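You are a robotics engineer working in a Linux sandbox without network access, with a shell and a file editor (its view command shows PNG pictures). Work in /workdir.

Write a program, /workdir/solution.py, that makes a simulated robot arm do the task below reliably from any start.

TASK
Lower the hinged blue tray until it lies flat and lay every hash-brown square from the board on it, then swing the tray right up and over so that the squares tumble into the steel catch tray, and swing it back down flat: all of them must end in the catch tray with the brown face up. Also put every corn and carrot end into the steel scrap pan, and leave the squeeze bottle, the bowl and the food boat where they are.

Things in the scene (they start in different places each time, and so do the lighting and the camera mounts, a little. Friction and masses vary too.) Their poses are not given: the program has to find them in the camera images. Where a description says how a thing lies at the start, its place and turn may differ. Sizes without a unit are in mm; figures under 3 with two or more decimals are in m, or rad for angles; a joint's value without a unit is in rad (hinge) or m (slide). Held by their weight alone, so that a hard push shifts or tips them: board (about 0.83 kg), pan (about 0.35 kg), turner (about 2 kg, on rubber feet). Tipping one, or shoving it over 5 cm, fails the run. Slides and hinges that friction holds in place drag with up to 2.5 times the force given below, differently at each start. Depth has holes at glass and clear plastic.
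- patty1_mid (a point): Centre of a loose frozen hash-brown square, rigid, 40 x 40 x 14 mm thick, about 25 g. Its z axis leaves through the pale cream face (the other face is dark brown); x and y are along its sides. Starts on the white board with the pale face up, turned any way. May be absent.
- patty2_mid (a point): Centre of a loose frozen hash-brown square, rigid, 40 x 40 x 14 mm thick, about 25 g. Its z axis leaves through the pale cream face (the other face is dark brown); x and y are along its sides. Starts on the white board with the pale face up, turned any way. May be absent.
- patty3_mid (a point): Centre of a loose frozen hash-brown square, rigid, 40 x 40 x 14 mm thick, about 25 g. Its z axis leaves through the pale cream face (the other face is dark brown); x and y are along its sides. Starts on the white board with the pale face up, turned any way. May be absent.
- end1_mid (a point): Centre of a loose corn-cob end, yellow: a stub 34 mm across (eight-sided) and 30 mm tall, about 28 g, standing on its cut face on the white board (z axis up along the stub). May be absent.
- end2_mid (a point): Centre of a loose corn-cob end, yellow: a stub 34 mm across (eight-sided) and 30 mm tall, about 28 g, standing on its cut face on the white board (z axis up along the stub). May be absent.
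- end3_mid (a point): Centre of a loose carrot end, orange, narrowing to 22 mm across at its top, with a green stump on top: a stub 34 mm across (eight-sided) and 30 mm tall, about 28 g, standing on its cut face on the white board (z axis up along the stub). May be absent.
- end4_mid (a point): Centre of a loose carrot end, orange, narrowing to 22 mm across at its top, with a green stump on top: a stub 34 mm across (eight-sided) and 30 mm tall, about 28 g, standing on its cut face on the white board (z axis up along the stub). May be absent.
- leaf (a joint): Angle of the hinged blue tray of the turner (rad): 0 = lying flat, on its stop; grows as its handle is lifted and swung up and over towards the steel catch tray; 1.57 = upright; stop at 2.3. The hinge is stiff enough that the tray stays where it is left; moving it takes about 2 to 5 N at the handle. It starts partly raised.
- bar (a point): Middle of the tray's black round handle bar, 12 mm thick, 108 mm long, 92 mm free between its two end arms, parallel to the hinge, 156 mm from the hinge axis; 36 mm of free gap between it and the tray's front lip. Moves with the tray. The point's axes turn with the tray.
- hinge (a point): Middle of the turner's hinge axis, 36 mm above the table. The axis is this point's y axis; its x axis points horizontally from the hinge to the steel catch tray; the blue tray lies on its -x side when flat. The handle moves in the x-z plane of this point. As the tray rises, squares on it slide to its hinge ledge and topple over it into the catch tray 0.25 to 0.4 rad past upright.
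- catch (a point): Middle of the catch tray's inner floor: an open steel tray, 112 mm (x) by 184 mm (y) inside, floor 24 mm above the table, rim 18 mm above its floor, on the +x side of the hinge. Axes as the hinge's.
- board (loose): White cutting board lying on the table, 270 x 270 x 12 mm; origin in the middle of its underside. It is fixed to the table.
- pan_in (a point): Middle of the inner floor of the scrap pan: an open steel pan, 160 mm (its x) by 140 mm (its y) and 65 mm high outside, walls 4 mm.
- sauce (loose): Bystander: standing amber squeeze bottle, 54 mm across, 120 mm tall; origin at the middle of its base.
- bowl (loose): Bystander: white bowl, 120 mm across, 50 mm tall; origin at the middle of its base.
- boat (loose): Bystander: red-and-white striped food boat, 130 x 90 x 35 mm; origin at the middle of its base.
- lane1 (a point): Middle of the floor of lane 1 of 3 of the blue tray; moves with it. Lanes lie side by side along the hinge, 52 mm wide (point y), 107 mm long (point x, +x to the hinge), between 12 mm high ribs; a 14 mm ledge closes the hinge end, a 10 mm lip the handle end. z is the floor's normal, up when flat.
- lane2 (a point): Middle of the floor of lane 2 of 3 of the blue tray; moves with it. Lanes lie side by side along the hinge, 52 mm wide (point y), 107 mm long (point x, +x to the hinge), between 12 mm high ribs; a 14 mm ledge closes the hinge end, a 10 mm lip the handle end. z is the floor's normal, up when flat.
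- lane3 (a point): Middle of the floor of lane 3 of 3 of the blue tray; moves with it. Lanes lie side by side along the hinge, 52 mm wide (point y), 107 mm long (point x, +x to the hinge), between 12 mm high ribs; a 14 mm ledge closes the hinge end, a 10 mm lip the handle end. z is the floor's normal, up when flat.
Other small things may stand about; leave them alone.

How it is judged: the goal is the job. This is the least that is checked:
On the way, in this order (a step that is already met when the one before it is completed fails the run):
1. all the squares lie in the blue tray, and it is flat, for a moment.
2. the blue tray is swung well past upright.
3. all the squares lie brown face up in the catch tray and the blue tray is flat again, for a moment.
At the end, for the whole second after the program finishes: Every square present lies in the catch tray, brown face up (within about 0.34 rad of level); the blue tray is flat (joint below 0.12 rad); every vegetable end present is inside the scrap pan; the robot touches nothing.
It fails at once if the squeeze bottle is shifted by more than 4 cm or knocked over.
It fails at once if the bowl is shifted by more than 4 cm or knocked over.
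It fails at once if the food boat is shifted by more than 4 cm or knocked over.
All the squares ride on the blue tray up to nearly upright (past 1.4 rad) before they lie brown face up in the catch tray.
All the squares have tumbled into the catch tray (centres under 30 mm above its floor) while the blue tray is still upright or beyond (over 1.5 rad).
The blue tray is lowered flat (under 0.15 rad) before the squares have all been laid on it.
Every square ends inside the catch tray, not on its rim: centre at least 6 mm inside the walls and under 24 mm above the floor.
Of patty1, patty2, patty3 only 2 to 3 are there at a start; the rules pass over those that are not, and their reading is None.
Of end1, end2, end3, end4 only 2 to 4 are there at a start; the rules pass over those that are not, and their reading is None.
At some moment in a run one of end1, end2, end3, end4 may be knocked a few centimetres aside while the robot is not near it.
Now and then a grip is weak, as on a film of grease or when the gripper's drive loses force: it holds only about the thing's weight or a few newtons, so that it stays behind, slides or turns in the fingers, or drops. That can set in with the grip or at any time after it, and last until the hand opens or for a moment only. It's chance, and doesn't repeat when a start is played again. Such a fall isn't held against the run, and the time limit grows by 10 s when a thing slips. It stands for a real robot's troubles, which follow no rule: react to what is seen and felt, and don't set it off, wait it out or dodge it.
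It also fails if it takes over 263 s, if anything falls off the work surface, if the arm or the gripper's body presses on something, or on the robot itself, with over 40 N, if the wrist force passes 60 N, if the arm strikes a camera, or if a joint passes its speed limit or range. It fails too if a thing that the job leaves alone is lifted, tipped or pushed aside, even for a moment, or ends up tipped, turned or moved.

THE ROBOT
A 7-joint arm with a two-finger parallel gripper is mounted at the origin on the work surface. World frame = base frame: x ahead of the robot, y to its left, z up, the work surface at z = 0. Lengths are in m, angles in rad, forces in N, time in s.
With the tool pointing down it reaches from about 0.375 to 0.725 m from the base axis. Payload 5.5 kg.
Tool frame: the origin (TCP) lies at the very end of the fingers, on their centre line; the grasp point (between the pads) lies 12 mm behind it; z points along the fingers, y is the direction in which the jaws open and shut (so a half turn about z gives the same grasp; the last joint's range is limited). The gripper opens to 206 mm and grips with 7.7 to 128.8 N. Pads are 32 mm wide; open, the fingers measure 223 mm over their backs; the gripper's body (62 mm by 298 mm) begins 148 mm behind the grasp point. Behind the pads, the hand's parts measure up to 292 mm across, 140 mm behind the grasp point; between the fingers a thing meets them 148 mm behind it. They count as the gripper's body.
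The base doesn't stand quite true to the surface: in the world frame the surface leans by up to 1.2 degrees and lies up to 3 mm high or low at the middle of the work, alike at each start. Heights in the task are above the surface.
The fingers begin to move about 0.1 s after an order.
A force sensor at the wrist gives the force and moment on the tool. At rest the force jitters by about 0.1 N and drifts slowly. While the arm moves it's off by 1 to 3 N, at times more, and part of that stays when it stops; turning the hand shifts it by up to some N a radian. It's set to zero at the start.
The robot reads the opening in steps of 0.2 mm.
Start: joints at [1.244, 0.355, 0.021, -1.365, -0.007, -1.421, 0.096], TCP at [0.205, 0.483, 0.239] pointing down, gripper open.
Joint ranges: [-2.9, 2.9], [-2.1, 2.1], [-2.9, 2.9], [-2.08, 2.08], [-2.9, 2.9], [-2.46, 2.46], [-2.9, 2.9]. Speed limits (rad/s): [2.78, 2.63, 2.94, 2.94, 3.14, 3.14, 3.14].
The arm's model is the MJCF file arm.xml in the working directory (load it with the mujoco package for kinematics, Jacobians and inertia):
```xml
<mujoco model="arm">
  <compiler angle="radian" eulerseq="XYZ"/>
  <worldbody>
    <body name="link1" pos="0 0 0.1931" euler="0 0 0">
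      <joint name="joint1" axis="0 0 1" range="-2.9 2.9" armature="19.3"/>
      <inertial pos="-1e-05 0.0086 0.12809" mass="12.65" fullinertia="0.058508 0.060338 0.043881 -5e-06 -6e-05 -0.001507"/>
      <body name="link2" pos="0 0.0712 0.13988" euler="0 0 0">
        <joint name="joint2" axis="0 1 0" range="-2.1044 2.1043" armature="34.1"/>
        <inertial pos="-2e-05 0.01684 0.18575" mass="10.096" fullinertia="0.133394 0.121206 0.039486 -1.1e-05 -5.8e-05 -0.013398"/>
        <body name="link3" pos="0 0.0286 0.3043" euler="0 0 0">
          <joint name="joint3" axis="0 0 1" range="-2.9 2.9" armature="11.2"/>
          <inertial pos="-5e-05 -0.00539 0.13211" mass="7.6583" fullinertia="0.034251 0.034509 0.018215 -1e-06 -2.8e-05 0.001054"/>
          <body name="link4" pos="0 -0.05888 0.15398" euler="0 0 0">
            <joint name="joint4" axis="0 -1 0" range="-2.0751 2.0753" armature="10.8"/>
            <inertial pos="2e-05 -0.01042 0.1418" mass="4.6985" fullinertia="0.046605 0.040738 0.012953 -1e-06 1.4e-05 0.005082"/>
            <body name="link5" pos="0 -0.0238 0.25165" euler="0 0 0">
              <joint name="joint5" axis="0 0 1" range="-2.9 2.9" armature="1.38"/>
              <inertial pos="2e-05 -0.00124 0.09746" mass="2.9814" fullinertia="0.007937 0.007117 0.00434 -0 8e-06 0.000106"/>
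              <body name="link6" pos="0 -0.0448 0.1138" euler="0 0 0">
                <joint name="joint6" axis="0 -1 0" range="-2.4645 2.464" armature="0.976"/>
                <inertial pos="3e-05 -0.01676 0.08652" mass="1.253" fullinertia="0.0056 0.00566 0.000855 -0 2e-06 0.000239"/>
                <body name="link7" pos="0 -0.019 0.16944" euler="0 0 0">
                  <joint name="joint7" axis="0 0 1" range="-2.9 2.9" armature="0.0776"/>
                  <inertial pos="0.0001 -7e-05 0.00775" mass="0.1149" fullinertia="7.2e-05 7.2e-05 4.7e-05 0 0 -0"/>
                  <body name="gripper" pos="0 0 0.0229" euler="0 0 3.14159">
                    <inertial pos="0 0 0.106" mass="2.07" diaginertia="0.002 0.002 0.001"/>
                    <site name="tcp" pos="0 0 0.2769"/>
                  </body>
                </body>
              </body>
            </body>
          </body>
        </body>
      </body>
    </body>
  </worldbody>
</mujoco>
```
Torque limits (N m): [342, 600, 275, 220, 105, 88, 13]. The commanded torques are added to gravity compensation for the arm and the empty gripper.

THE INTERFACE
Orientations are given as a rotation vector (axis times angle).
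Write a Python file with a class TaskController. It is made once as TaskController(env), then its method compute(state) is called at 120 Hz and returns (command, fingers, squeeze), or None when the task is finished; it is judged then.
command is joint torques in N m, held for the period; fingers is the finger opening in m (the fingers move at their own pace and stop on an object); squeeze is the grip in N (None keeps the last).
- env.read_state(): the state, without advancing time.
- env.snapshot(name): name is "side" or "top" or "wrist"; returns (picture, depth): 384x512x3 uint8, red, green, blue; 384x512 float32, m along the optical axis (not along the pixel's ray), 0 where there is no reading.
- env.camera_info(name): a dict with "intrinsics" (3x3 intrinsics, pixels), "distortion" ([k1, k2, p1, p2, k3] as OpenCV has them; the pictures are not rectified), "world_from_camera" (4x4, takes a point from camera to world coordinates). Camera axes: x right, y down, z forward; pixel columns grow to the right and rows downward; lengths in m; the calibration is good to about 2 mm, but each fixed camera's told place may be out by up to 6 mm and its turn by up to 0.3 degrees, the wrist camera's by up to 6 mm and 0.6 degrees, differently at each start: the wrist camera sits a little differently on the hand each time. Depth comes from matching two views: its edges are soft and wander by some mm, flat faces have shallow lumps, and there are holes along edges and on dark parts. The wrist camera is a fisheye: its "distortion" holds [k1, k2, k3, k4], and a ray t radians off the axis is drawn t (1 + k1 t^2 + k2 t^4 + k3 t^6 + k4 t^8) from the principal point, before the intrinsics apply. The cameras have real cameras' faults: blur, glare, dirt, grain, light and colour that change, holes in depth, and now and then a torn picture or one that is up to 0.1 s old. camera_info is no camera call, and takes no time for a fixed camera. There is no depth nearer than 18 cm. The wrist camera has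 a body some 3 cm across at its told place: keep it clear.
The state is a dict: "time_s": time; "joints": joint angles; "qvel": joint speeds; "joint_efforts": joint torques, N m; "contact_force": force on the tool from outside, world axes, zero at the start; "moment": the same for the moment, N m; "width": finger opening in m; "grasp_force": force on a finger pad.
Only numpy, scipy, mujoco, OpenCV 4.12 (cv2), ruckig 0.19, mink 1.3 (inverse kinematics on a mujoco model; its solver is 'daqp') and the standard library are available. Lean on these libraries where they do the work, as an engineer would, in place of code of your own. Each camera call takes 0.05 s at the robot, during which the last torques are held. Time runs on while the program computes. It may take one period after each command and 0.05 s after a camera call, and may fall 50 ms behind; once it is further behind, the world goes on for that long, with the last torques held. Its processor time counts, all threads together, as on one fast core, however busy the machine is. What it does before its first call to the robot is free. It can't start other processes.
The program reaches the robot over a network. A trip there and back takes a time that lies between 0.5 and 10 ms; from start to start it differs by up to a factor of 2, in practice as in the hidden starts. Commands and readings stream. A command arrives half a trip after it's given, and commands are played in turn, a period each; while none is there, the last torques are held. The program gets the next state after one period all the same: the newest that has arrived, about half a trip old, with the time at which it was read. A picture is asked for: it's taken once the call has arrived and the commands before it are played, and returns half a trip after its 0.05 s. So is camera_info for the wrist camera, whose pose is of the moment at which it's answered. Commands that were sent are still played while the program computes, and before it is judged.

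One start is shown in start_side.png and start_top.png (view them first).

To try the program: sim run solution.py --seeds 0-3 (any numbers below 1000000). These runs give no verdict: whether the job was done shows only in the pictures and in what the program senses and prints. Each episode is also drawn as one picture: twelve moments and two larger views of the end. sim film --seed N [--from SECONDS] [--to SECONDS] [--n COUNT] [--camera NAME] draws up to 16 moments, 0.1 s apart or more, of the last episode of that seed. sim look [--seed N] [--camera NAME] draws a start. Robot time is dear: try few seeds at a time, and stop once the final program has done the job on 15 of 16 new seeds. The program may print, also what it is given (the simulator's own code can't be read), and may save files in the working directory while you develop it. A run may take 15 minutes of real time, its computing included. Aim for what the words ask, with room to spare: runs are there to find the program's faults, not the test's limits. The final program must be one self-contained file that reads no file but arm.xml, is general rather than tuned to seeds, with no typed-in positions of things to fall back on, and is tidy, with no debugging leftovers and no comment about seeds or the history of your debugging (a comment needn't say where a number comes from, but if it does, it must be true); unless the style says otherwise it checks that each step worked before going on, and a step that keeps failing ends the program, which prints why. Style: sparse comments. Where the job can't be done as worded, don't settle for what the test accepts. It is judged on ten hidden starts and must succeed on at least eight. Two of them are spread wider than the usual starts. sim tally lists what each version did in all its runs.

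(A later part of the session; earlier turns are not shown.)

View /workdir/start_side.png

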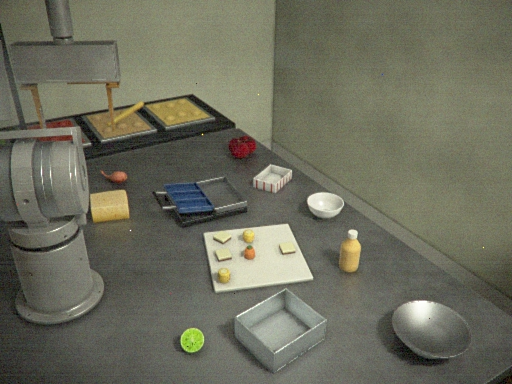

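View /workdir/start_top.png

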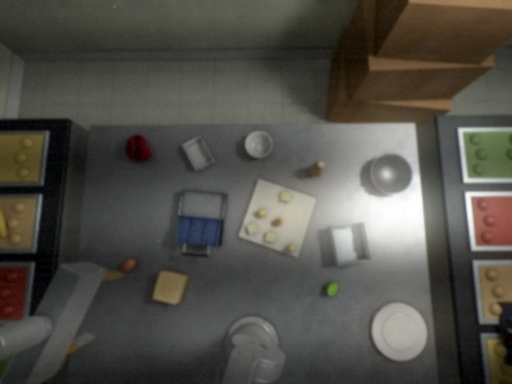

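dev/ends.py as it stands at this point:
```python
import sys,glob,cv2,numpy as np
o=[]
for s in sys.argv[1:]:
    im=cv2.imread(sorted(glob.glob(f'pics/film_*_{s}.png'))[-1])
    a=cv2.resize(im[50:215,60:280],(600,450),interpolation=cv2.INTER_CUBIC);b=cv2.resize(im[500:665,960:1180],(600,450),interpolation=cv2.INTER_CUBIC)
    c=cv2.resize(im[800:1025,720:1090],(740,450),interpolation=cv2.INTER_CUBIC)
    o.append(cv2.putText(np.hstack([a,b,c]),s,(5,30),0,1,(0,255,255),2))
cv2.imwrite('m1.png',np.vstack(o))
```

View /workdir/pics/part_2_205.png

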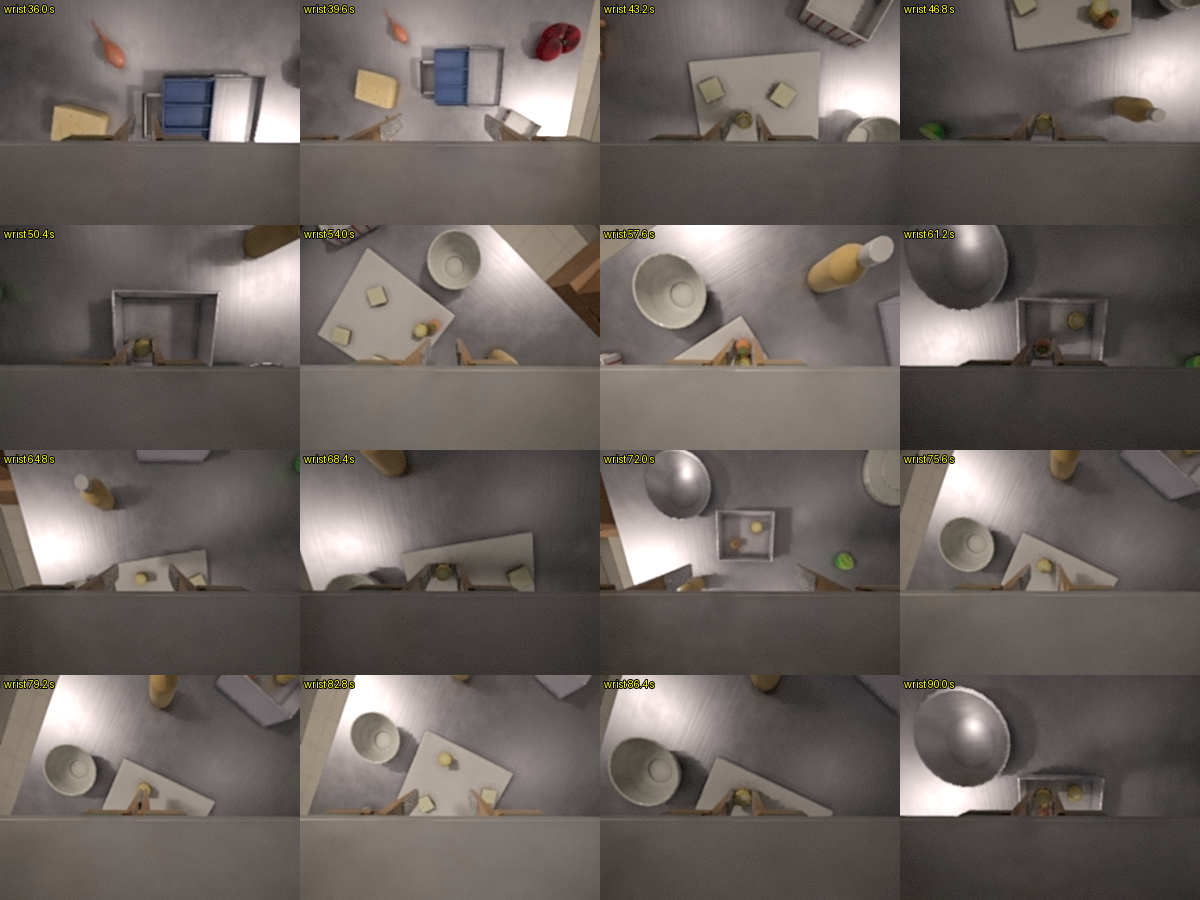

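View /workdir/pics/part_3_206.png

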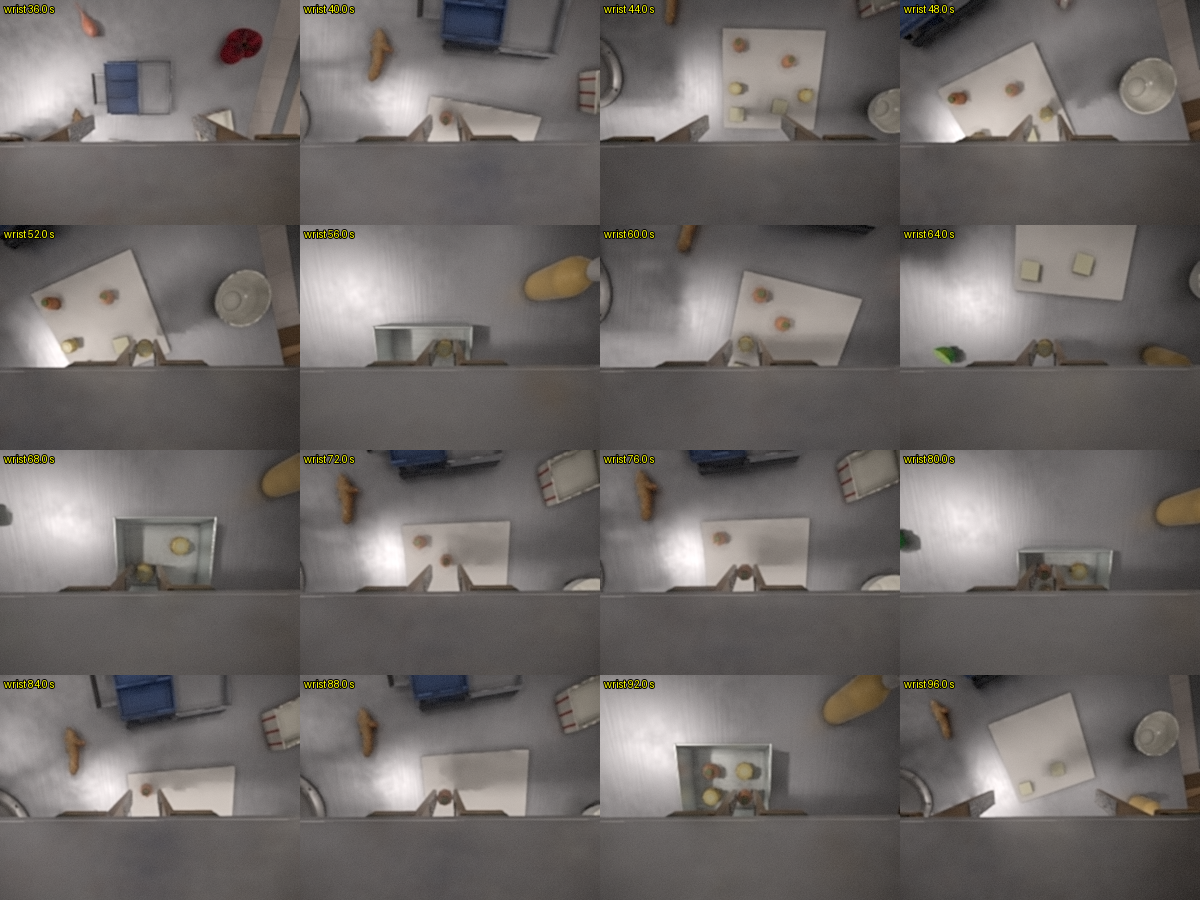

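```bash
cd /workdir && sim film --seed 205 --from 68 --to 69.5 --n 8 --camera wrist; sim film --seed 205 --from 77.6 --to 79.1 --n 8 --camera wrist; sim film --seed 206 --from 41.4 --to 43.2 --n 8 --camera wrist; python - <<'E'
import cv2,glob,numpy as np
f=sorted(glob.glob('pics/part_*'),key=lambda s:int(s.split('_')[1]))[-3:]
rows=[]
for x in f:
    im=cv2.imread(x);print(x,im.shape);h,w=im.shape[0]//2,im.shape[1]//4
    t=[im[r*h:(r+1)*h,c*w:(c+1)*w] for r in range(2) for c in range(4)]
    rows.append(np.hstack([cv2.resize(a[int(h*.38):int(h*.68),int(w*.36):int(w*.6)],(240,225),interpolation=cv2.INTER_CUBIC) for a in t]))
cv2.imwrite('m1.png',np.clip(np.vstack(rows)*1.6,0,255).astype(np.uint8))
E
```

View /workdir/m1.png

```text
picture: /workdir/pics/part_4_205.png
picture: /workdir/pics/part_5_205.png
picture: /workdir/pics/part_6_206.png
pics/part_4_205.png (900, 1200, 3)
pics/part_5_205.png (900, 1200, 3)
pics/part_6_206.png (900, 1200, 3)
```

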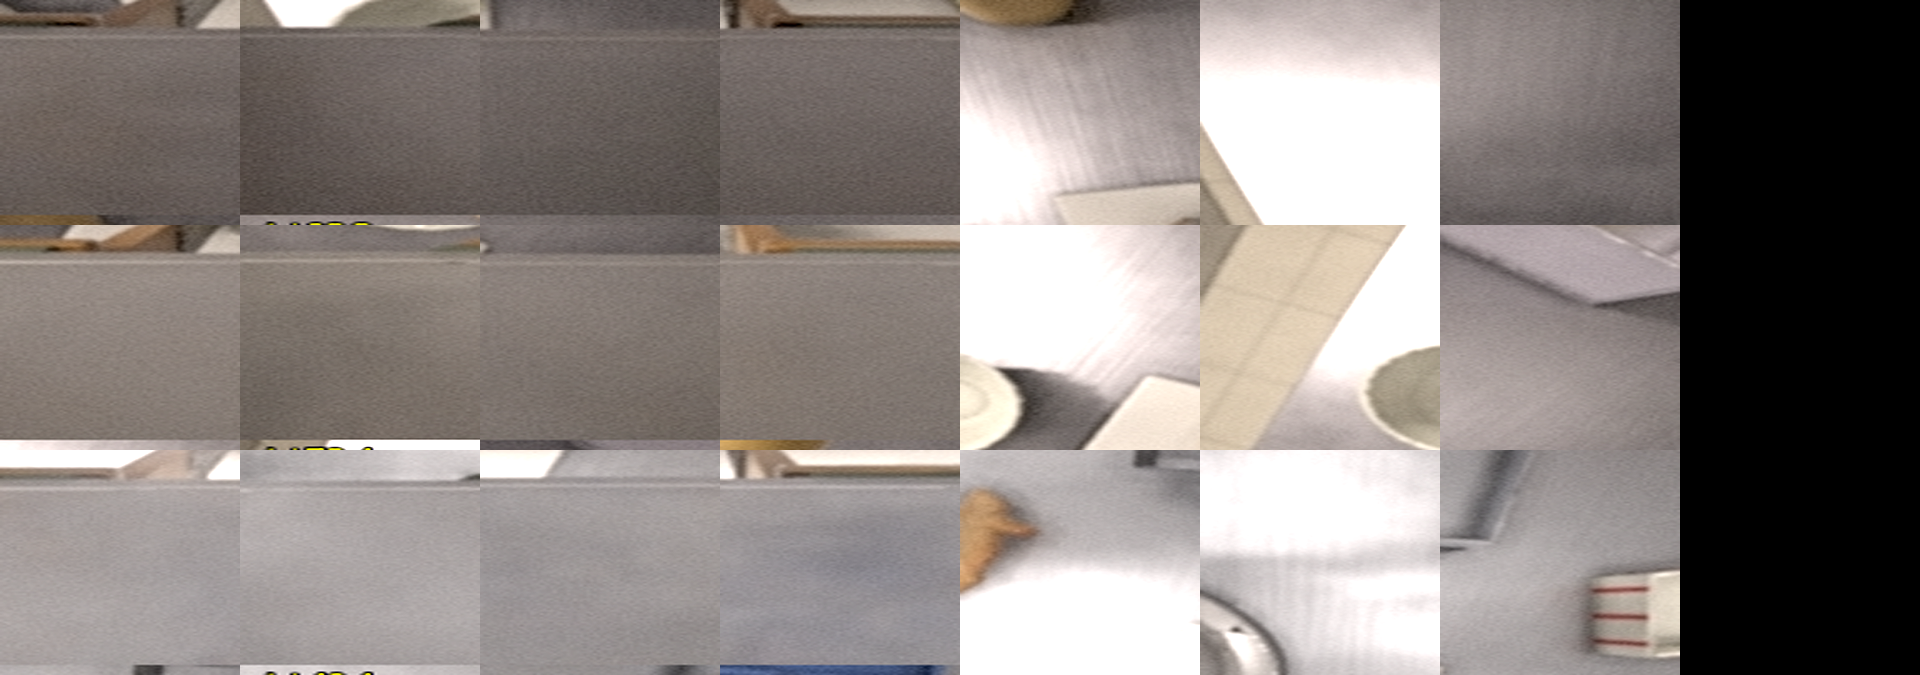

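```bash
cd /workdir && python - <<'E'
import cv2,glob,numpy as np
f=sorted(glob.glob('pics/part_*'),key=lambda s:int(s.split('_')[1]))[-3:]
rows=[]
for x in f:
    im=cv2.imread(x);h,w=300,400
    t=[im[r*h:(r+1)*h,c*w:(c+1)*w] for r in range(3) for c in range(3)][:8]
    rows.append(np.hstack([cv2.resize(a[int(h*.38):int(h*.68),int(w*.36):int(w*.6)],(240,225),interpolation=cv2.INTER_CUBIC) for a in t]))
cv2.imwrite('m1.png',np.clip(np.vstack(rows)*1.5,0,255).astype(np.uint8))
E
```

View /workdir/m1.png

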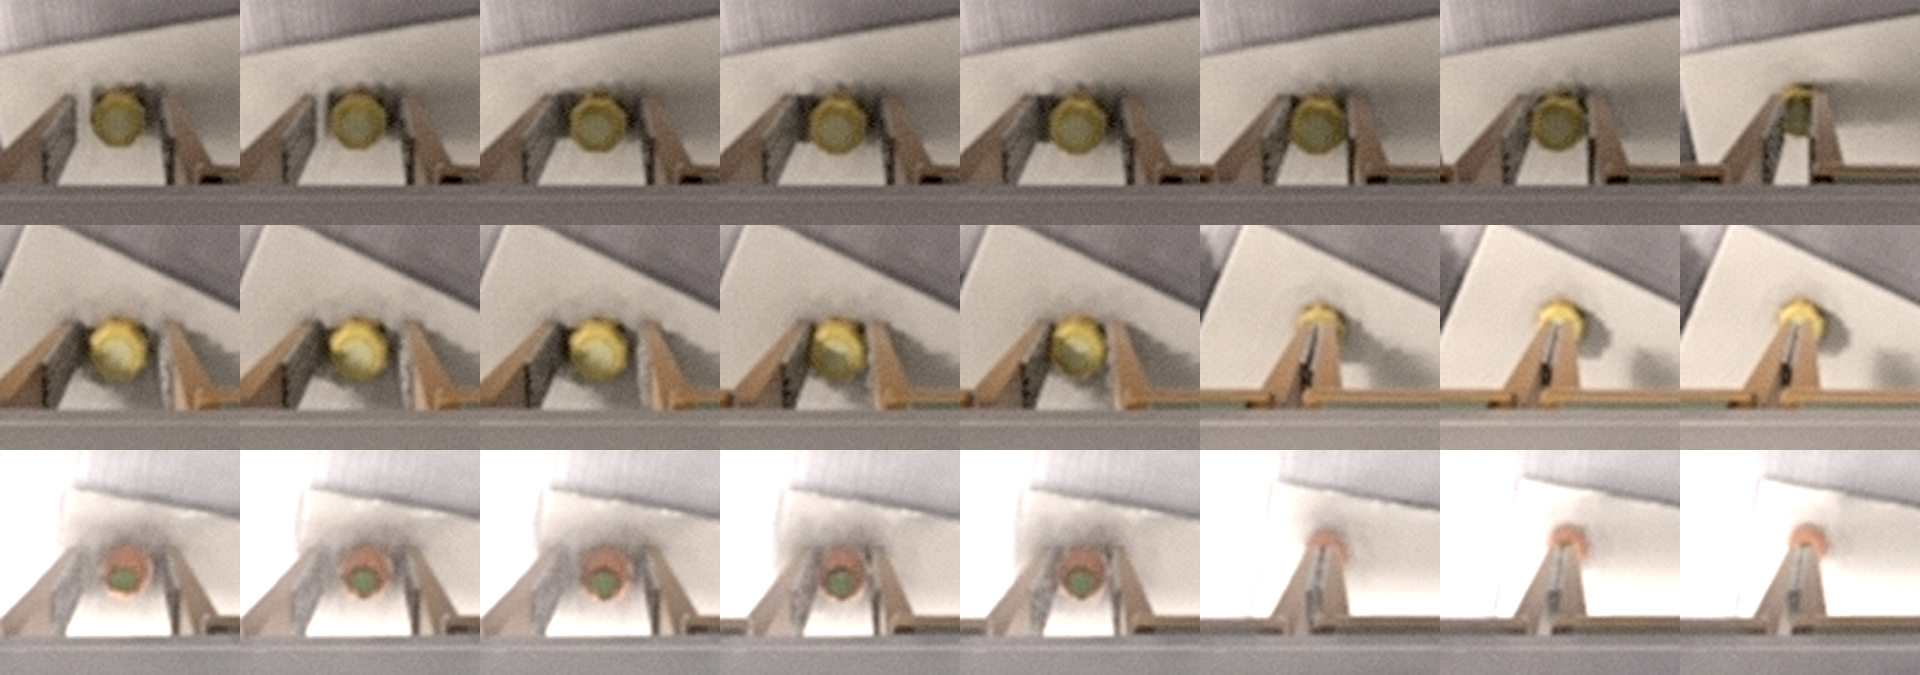

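```bash
cd /workdir && sim run solution.py --seeds 208-211; python dev/ends.py 208 209 210 211
```

View /workdir/m1.png

```text
seed 208: ran (130.57 s, 5.1 s of it while the program computed)
  peaks (forces smoothed over 0.04 s; joint_speed as a share of its limit): {'wrist_N': 11.0, 'joint_speed': 0.58}
  printed:
    Found 3 squares and 2 vegetable ends.
    Done: the squares are turned and the ends are in the pan.
seed 209: ran (132.35 s, 4.36 s of it while the program computed)
  peaks (forces smoothed over 0.04 s; joint_speed as a share of its limit): {'wrist_N': 15.23, 'joint_speed': 0.56}
  printed:
    Found 2 squares and 3 vegetable ends.
    No hold on a vegetable end; looking for it again.
    Done: the squares are turned and the ends are in the pan.
seed 210: ran (117.02 s, 4.35 s of it while the program computed)
  peaks (forces smoothed over 0.04 s; joint_speed as a share of its limit): {'wrist_N': 11.52, 'joint_speed': 0.57}
  printed:
    Found 2 squares and 2 vegetable ends.
    Done: the squares are turned and the ends are in the pan.
seed 211: ran (123.71 s, 4.43 s of it while the program computed)
  peaks (forces smoothed over 0.04 s; joint_speed as a share of its limit): {'wrist_N': 17.0, 'joint_speed': 0.59}
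  printed:
    Found 2 squares and 3 vegetable ends.
    Done: the squares are turned and the ends are in the pan.
seed 208 drawn, picture: /workdir/pics/film_47_208.png
seed 209 drawn, picture: /workdir/pics/film_47_209.png
seed 210 drawn, picture: /workdir/pics/film_47_210.png
seed 211 drawn, picture: /workdir/pics/film_47_211.png
4 run
```

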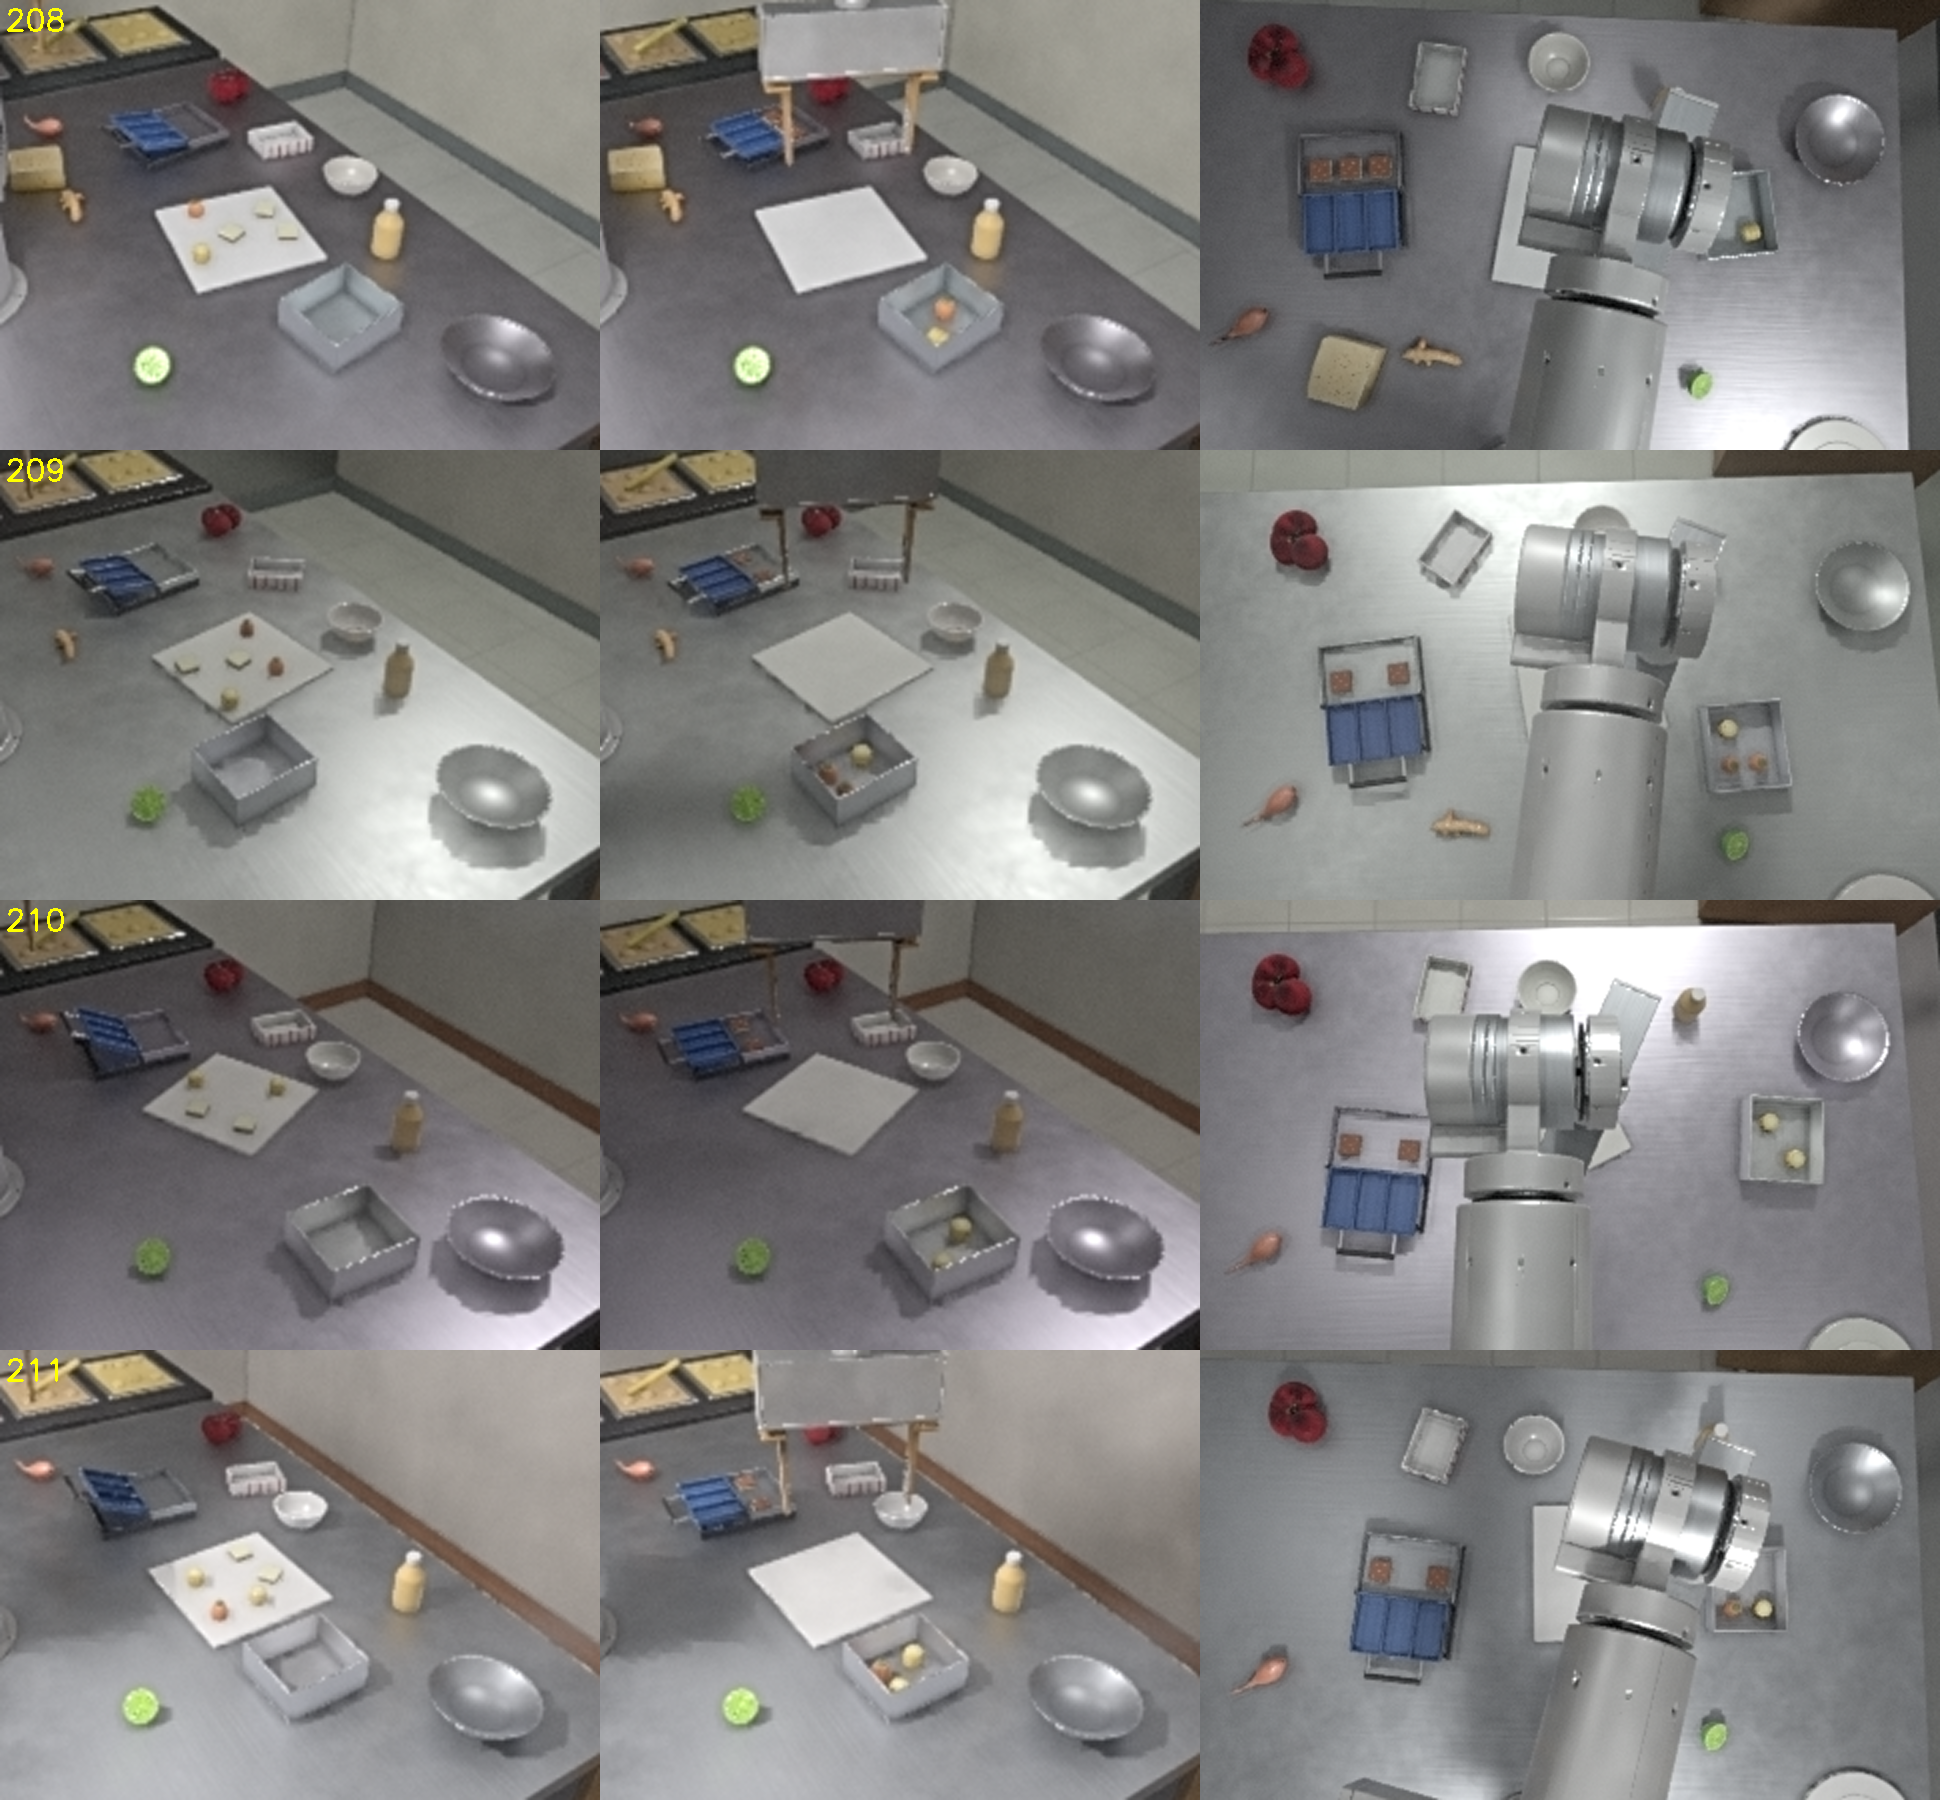

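```bash
cd /workdir && sim run solution.py --seeds 212-215; python dev/ends.py 212 213 214 215; sim tally; cmp solution.py dev/v_b.py && echo same
```

View /workdir/m1.png

```text
seed 212: ran (129.29 s, 4.74 s of it while the program computed)
  peaks (forces smoothed over 0.04 s; joint_speed as a share of its limit): {'wrist_N': 10.42, 'joint_speed': 0.71}
  printed:
    Found 2 squares and 3 vegetable ends.
    Done: the squares are turned and the ends are in the pan.
seed 213: ran (146.17 s, 4.92 s of it while the program computed)
  peaks (forces smoothed over 0.04 s; joint_speed as a share of its limit): {'wrist_N': 13.23, 'joint_speed': 0.57}
  printed:
    Found 3 squares and 4 vegetable ends.
    Done: the squares are turned and the ends are in the pan.
seed 214: ran (145.84 s, 4.83 s of it while the program computed)
  peaks (forces smoothed over 0.04 s; joint_speed as a share of its limit): {'wrist_N': 10.18, 'joint_speed': 0.57}
  printed:
    Found 3 squares and 4 vegetable ends.
    Done: the squares are turned and the ends are in the pan.
seed 215: ran (125.97 s, 4.7 s of it while the program computed)
  peaks (forces smoothed over 0.04 s; joint_speed as a share of its limit): {'wrist_N': 9.32, 'joint_speed': 0.57}
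  printed:
    Found 2 squares and 3 vegetable ends.
    Done: the squares are turned and the ends are in the pan.
seed 212 drawn, picture: /workdir/pics/film_51_212.png
seed 213 drawn, picture: /workdir/pics/film_51_213.png
seed 214 drawn, picture: /workdir/pics/film_51_214.png
seed 215 drawn, picture: /workdir/pics/film_51_215.png
4 run
versions 1-8: 16 runs
version 9, dev/f2.py: 1 runs, on seeds 11; peak wrist force 13 N, highest fall 54 mm, largest shift of a thing to be left alone 0 mm
version 10, dev/f3.py: 1 runs, on seeds 6; peak wrist force 14 N, highest fall 9 mm, largest shift of a thing to be left alone 0 mm
version 11, dev/f4.py: 1 runs, on seeds 3; peak wrist force 18 N, highest fall 2 mm, largest shift of a thing to be left alone 12 mm
version 12, dev/f4.py: 1 runs, on seeds 3; peak wrist force 11 N, highest fall 6 mm, largest shift of a thing to be left alone 0 mm
version 13, dev/f4.py: 1 runs, on seeds 3; peak wrist force 11 N, highest fall 14 mm, largest shift of a thing to be left alone 0 mm
version 14, dev/f4.py: 1 runs, on seeds 3; peak wrist force 31 N, highest fall 12 mm, largest shift of a thing to be left alone 82 mm
version 15, dev/f4.py: 1 runs, on seeds 3; peak wrist force 10 N, highest fall 12 mm, largest shift of a thing to be left alone 0 mm
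version 16, dev/f4.py: 1 runs, on seeds 3; peak wrist force 14 N, highest fall 9 mm, largest shift of a thing to be left alone 0 mm
version 17, solution.py: 8 runs, on seeds 100-107; peak wrist force 14 N, highest fall 9 mm, largest shift of a thing to be left alone 0 mm
version 18, dev/traced.py: 1 runs, on seeds 107; peak wrist force 24 N, highest fall 7 mm, largest shift of a thing to be left alone 0 mm
version 19, dev/traced.py: 2 runs, on seeds 5,107; peak wrist force 15 N, highest fall 7 mm, largest shift of a thing to be left alone 0 mm
version 20, solution.py as it stands: 16 runs, on seeds 200-215; peak wrist force 17 N, highest fall 9 mm, largest shift of a thing to be left alone 0 mm
same
```

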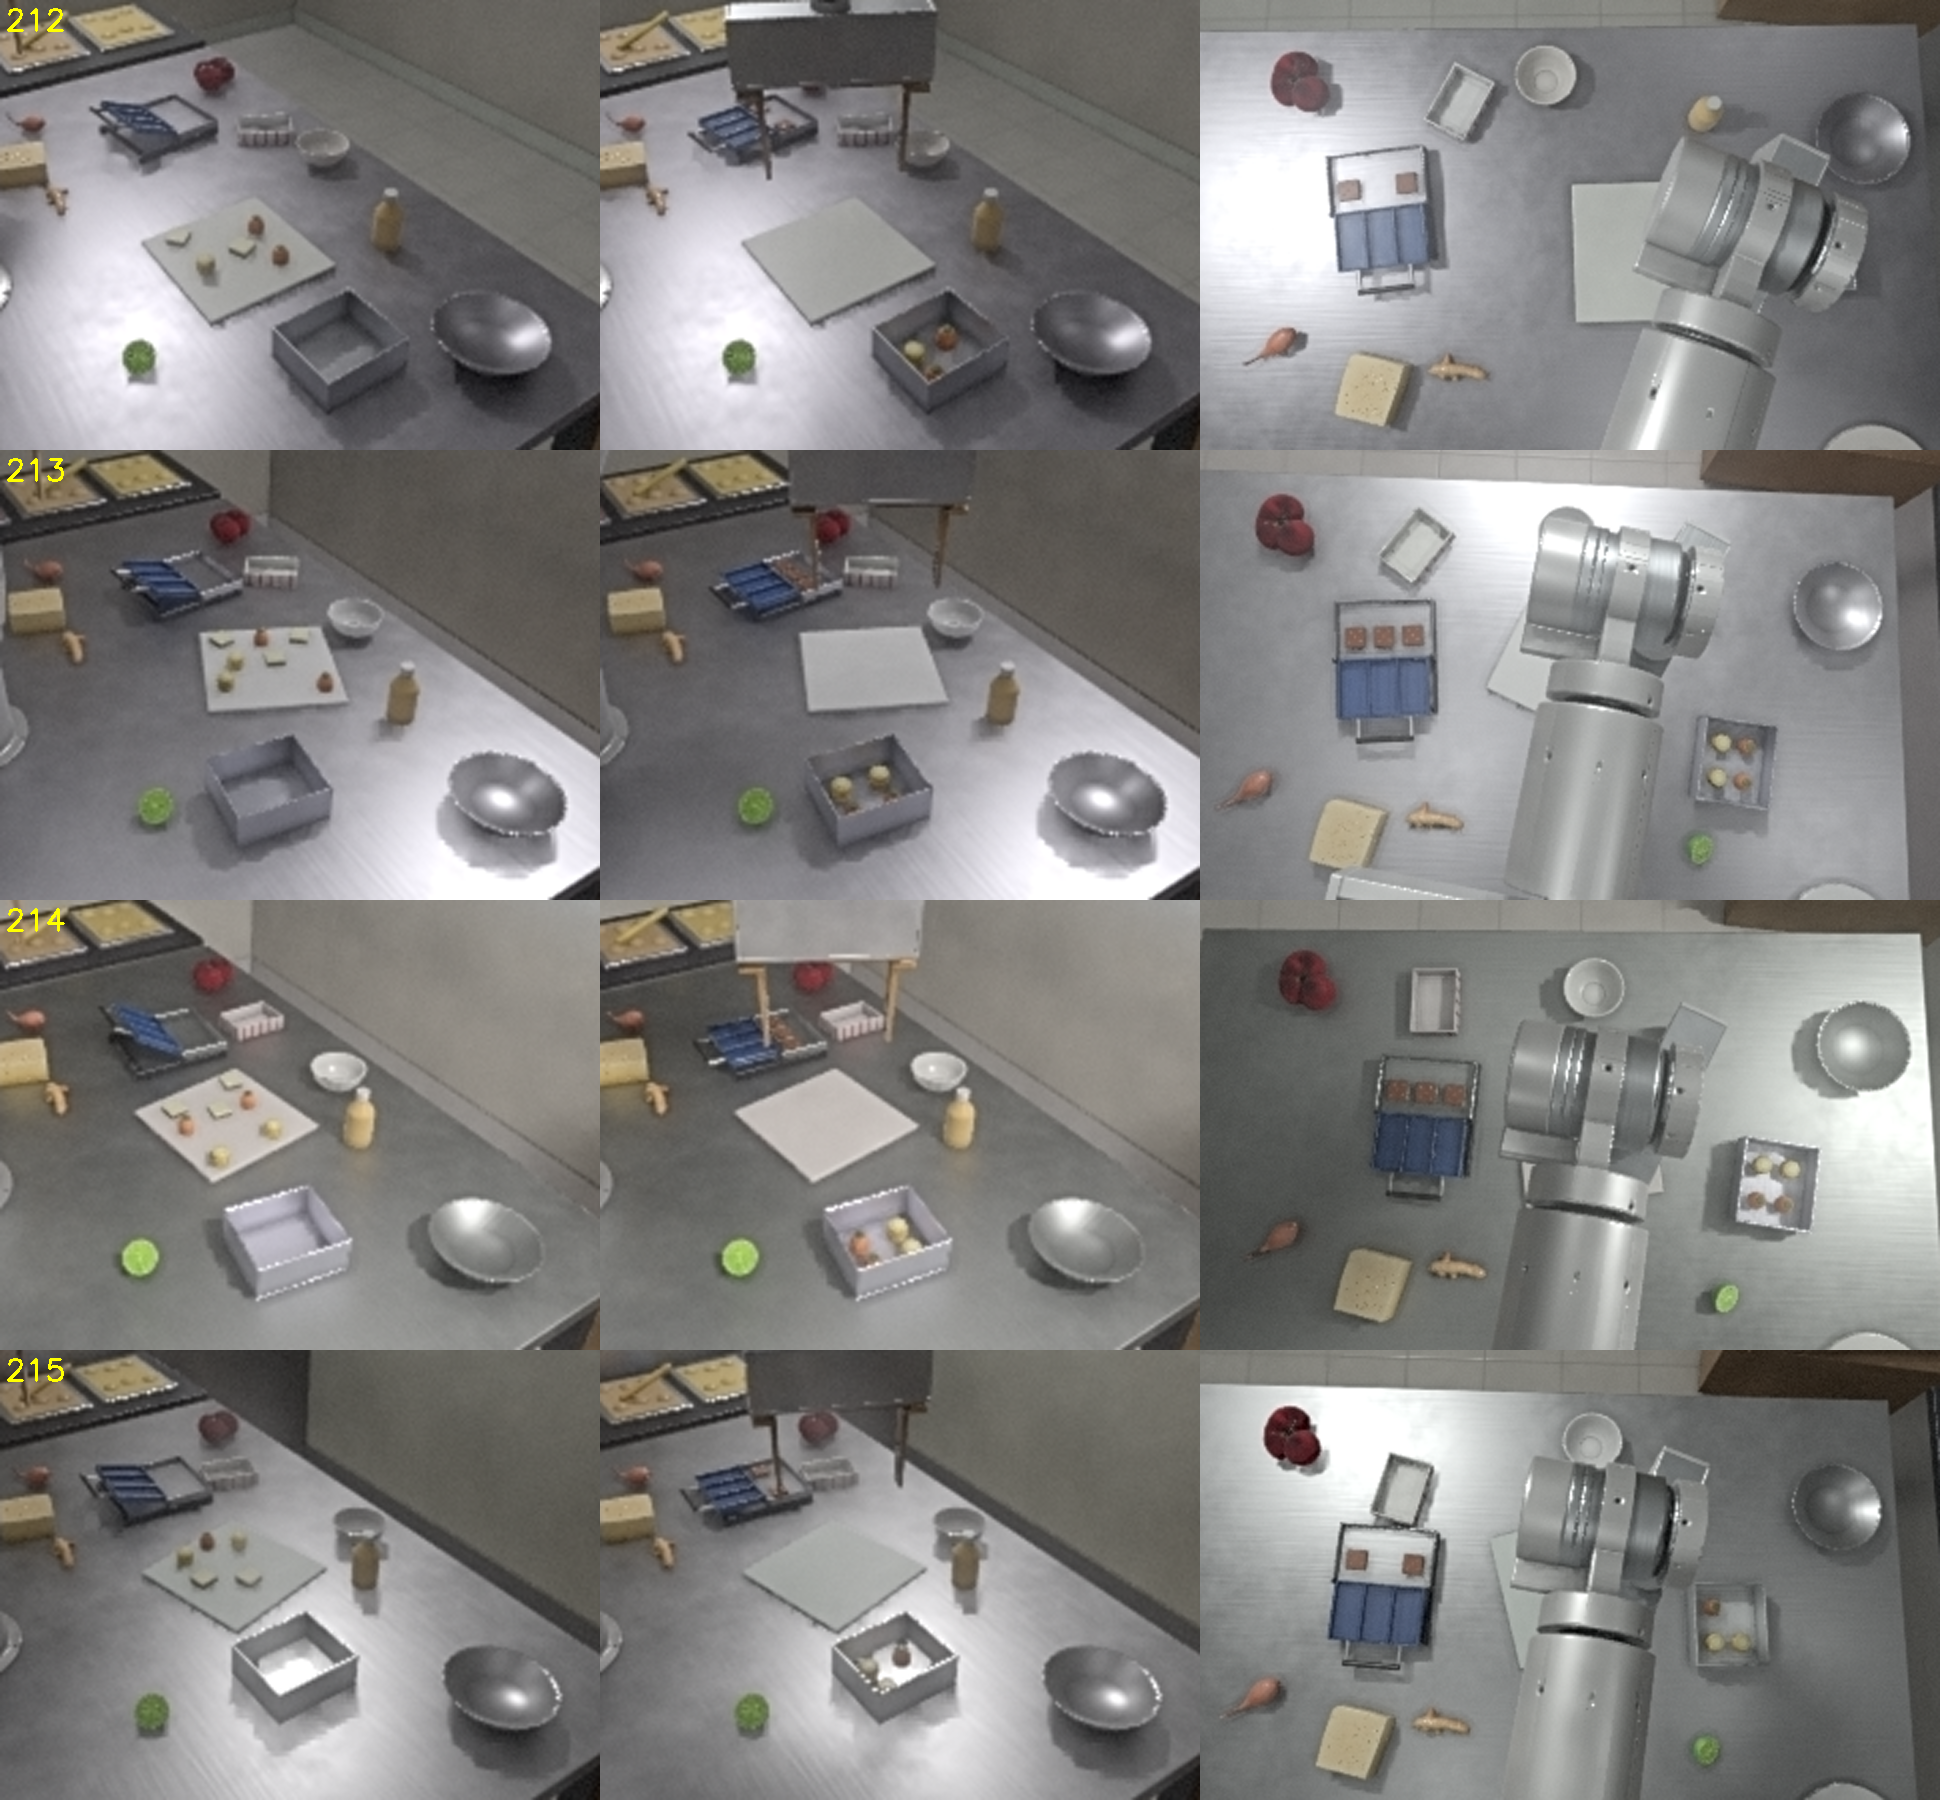

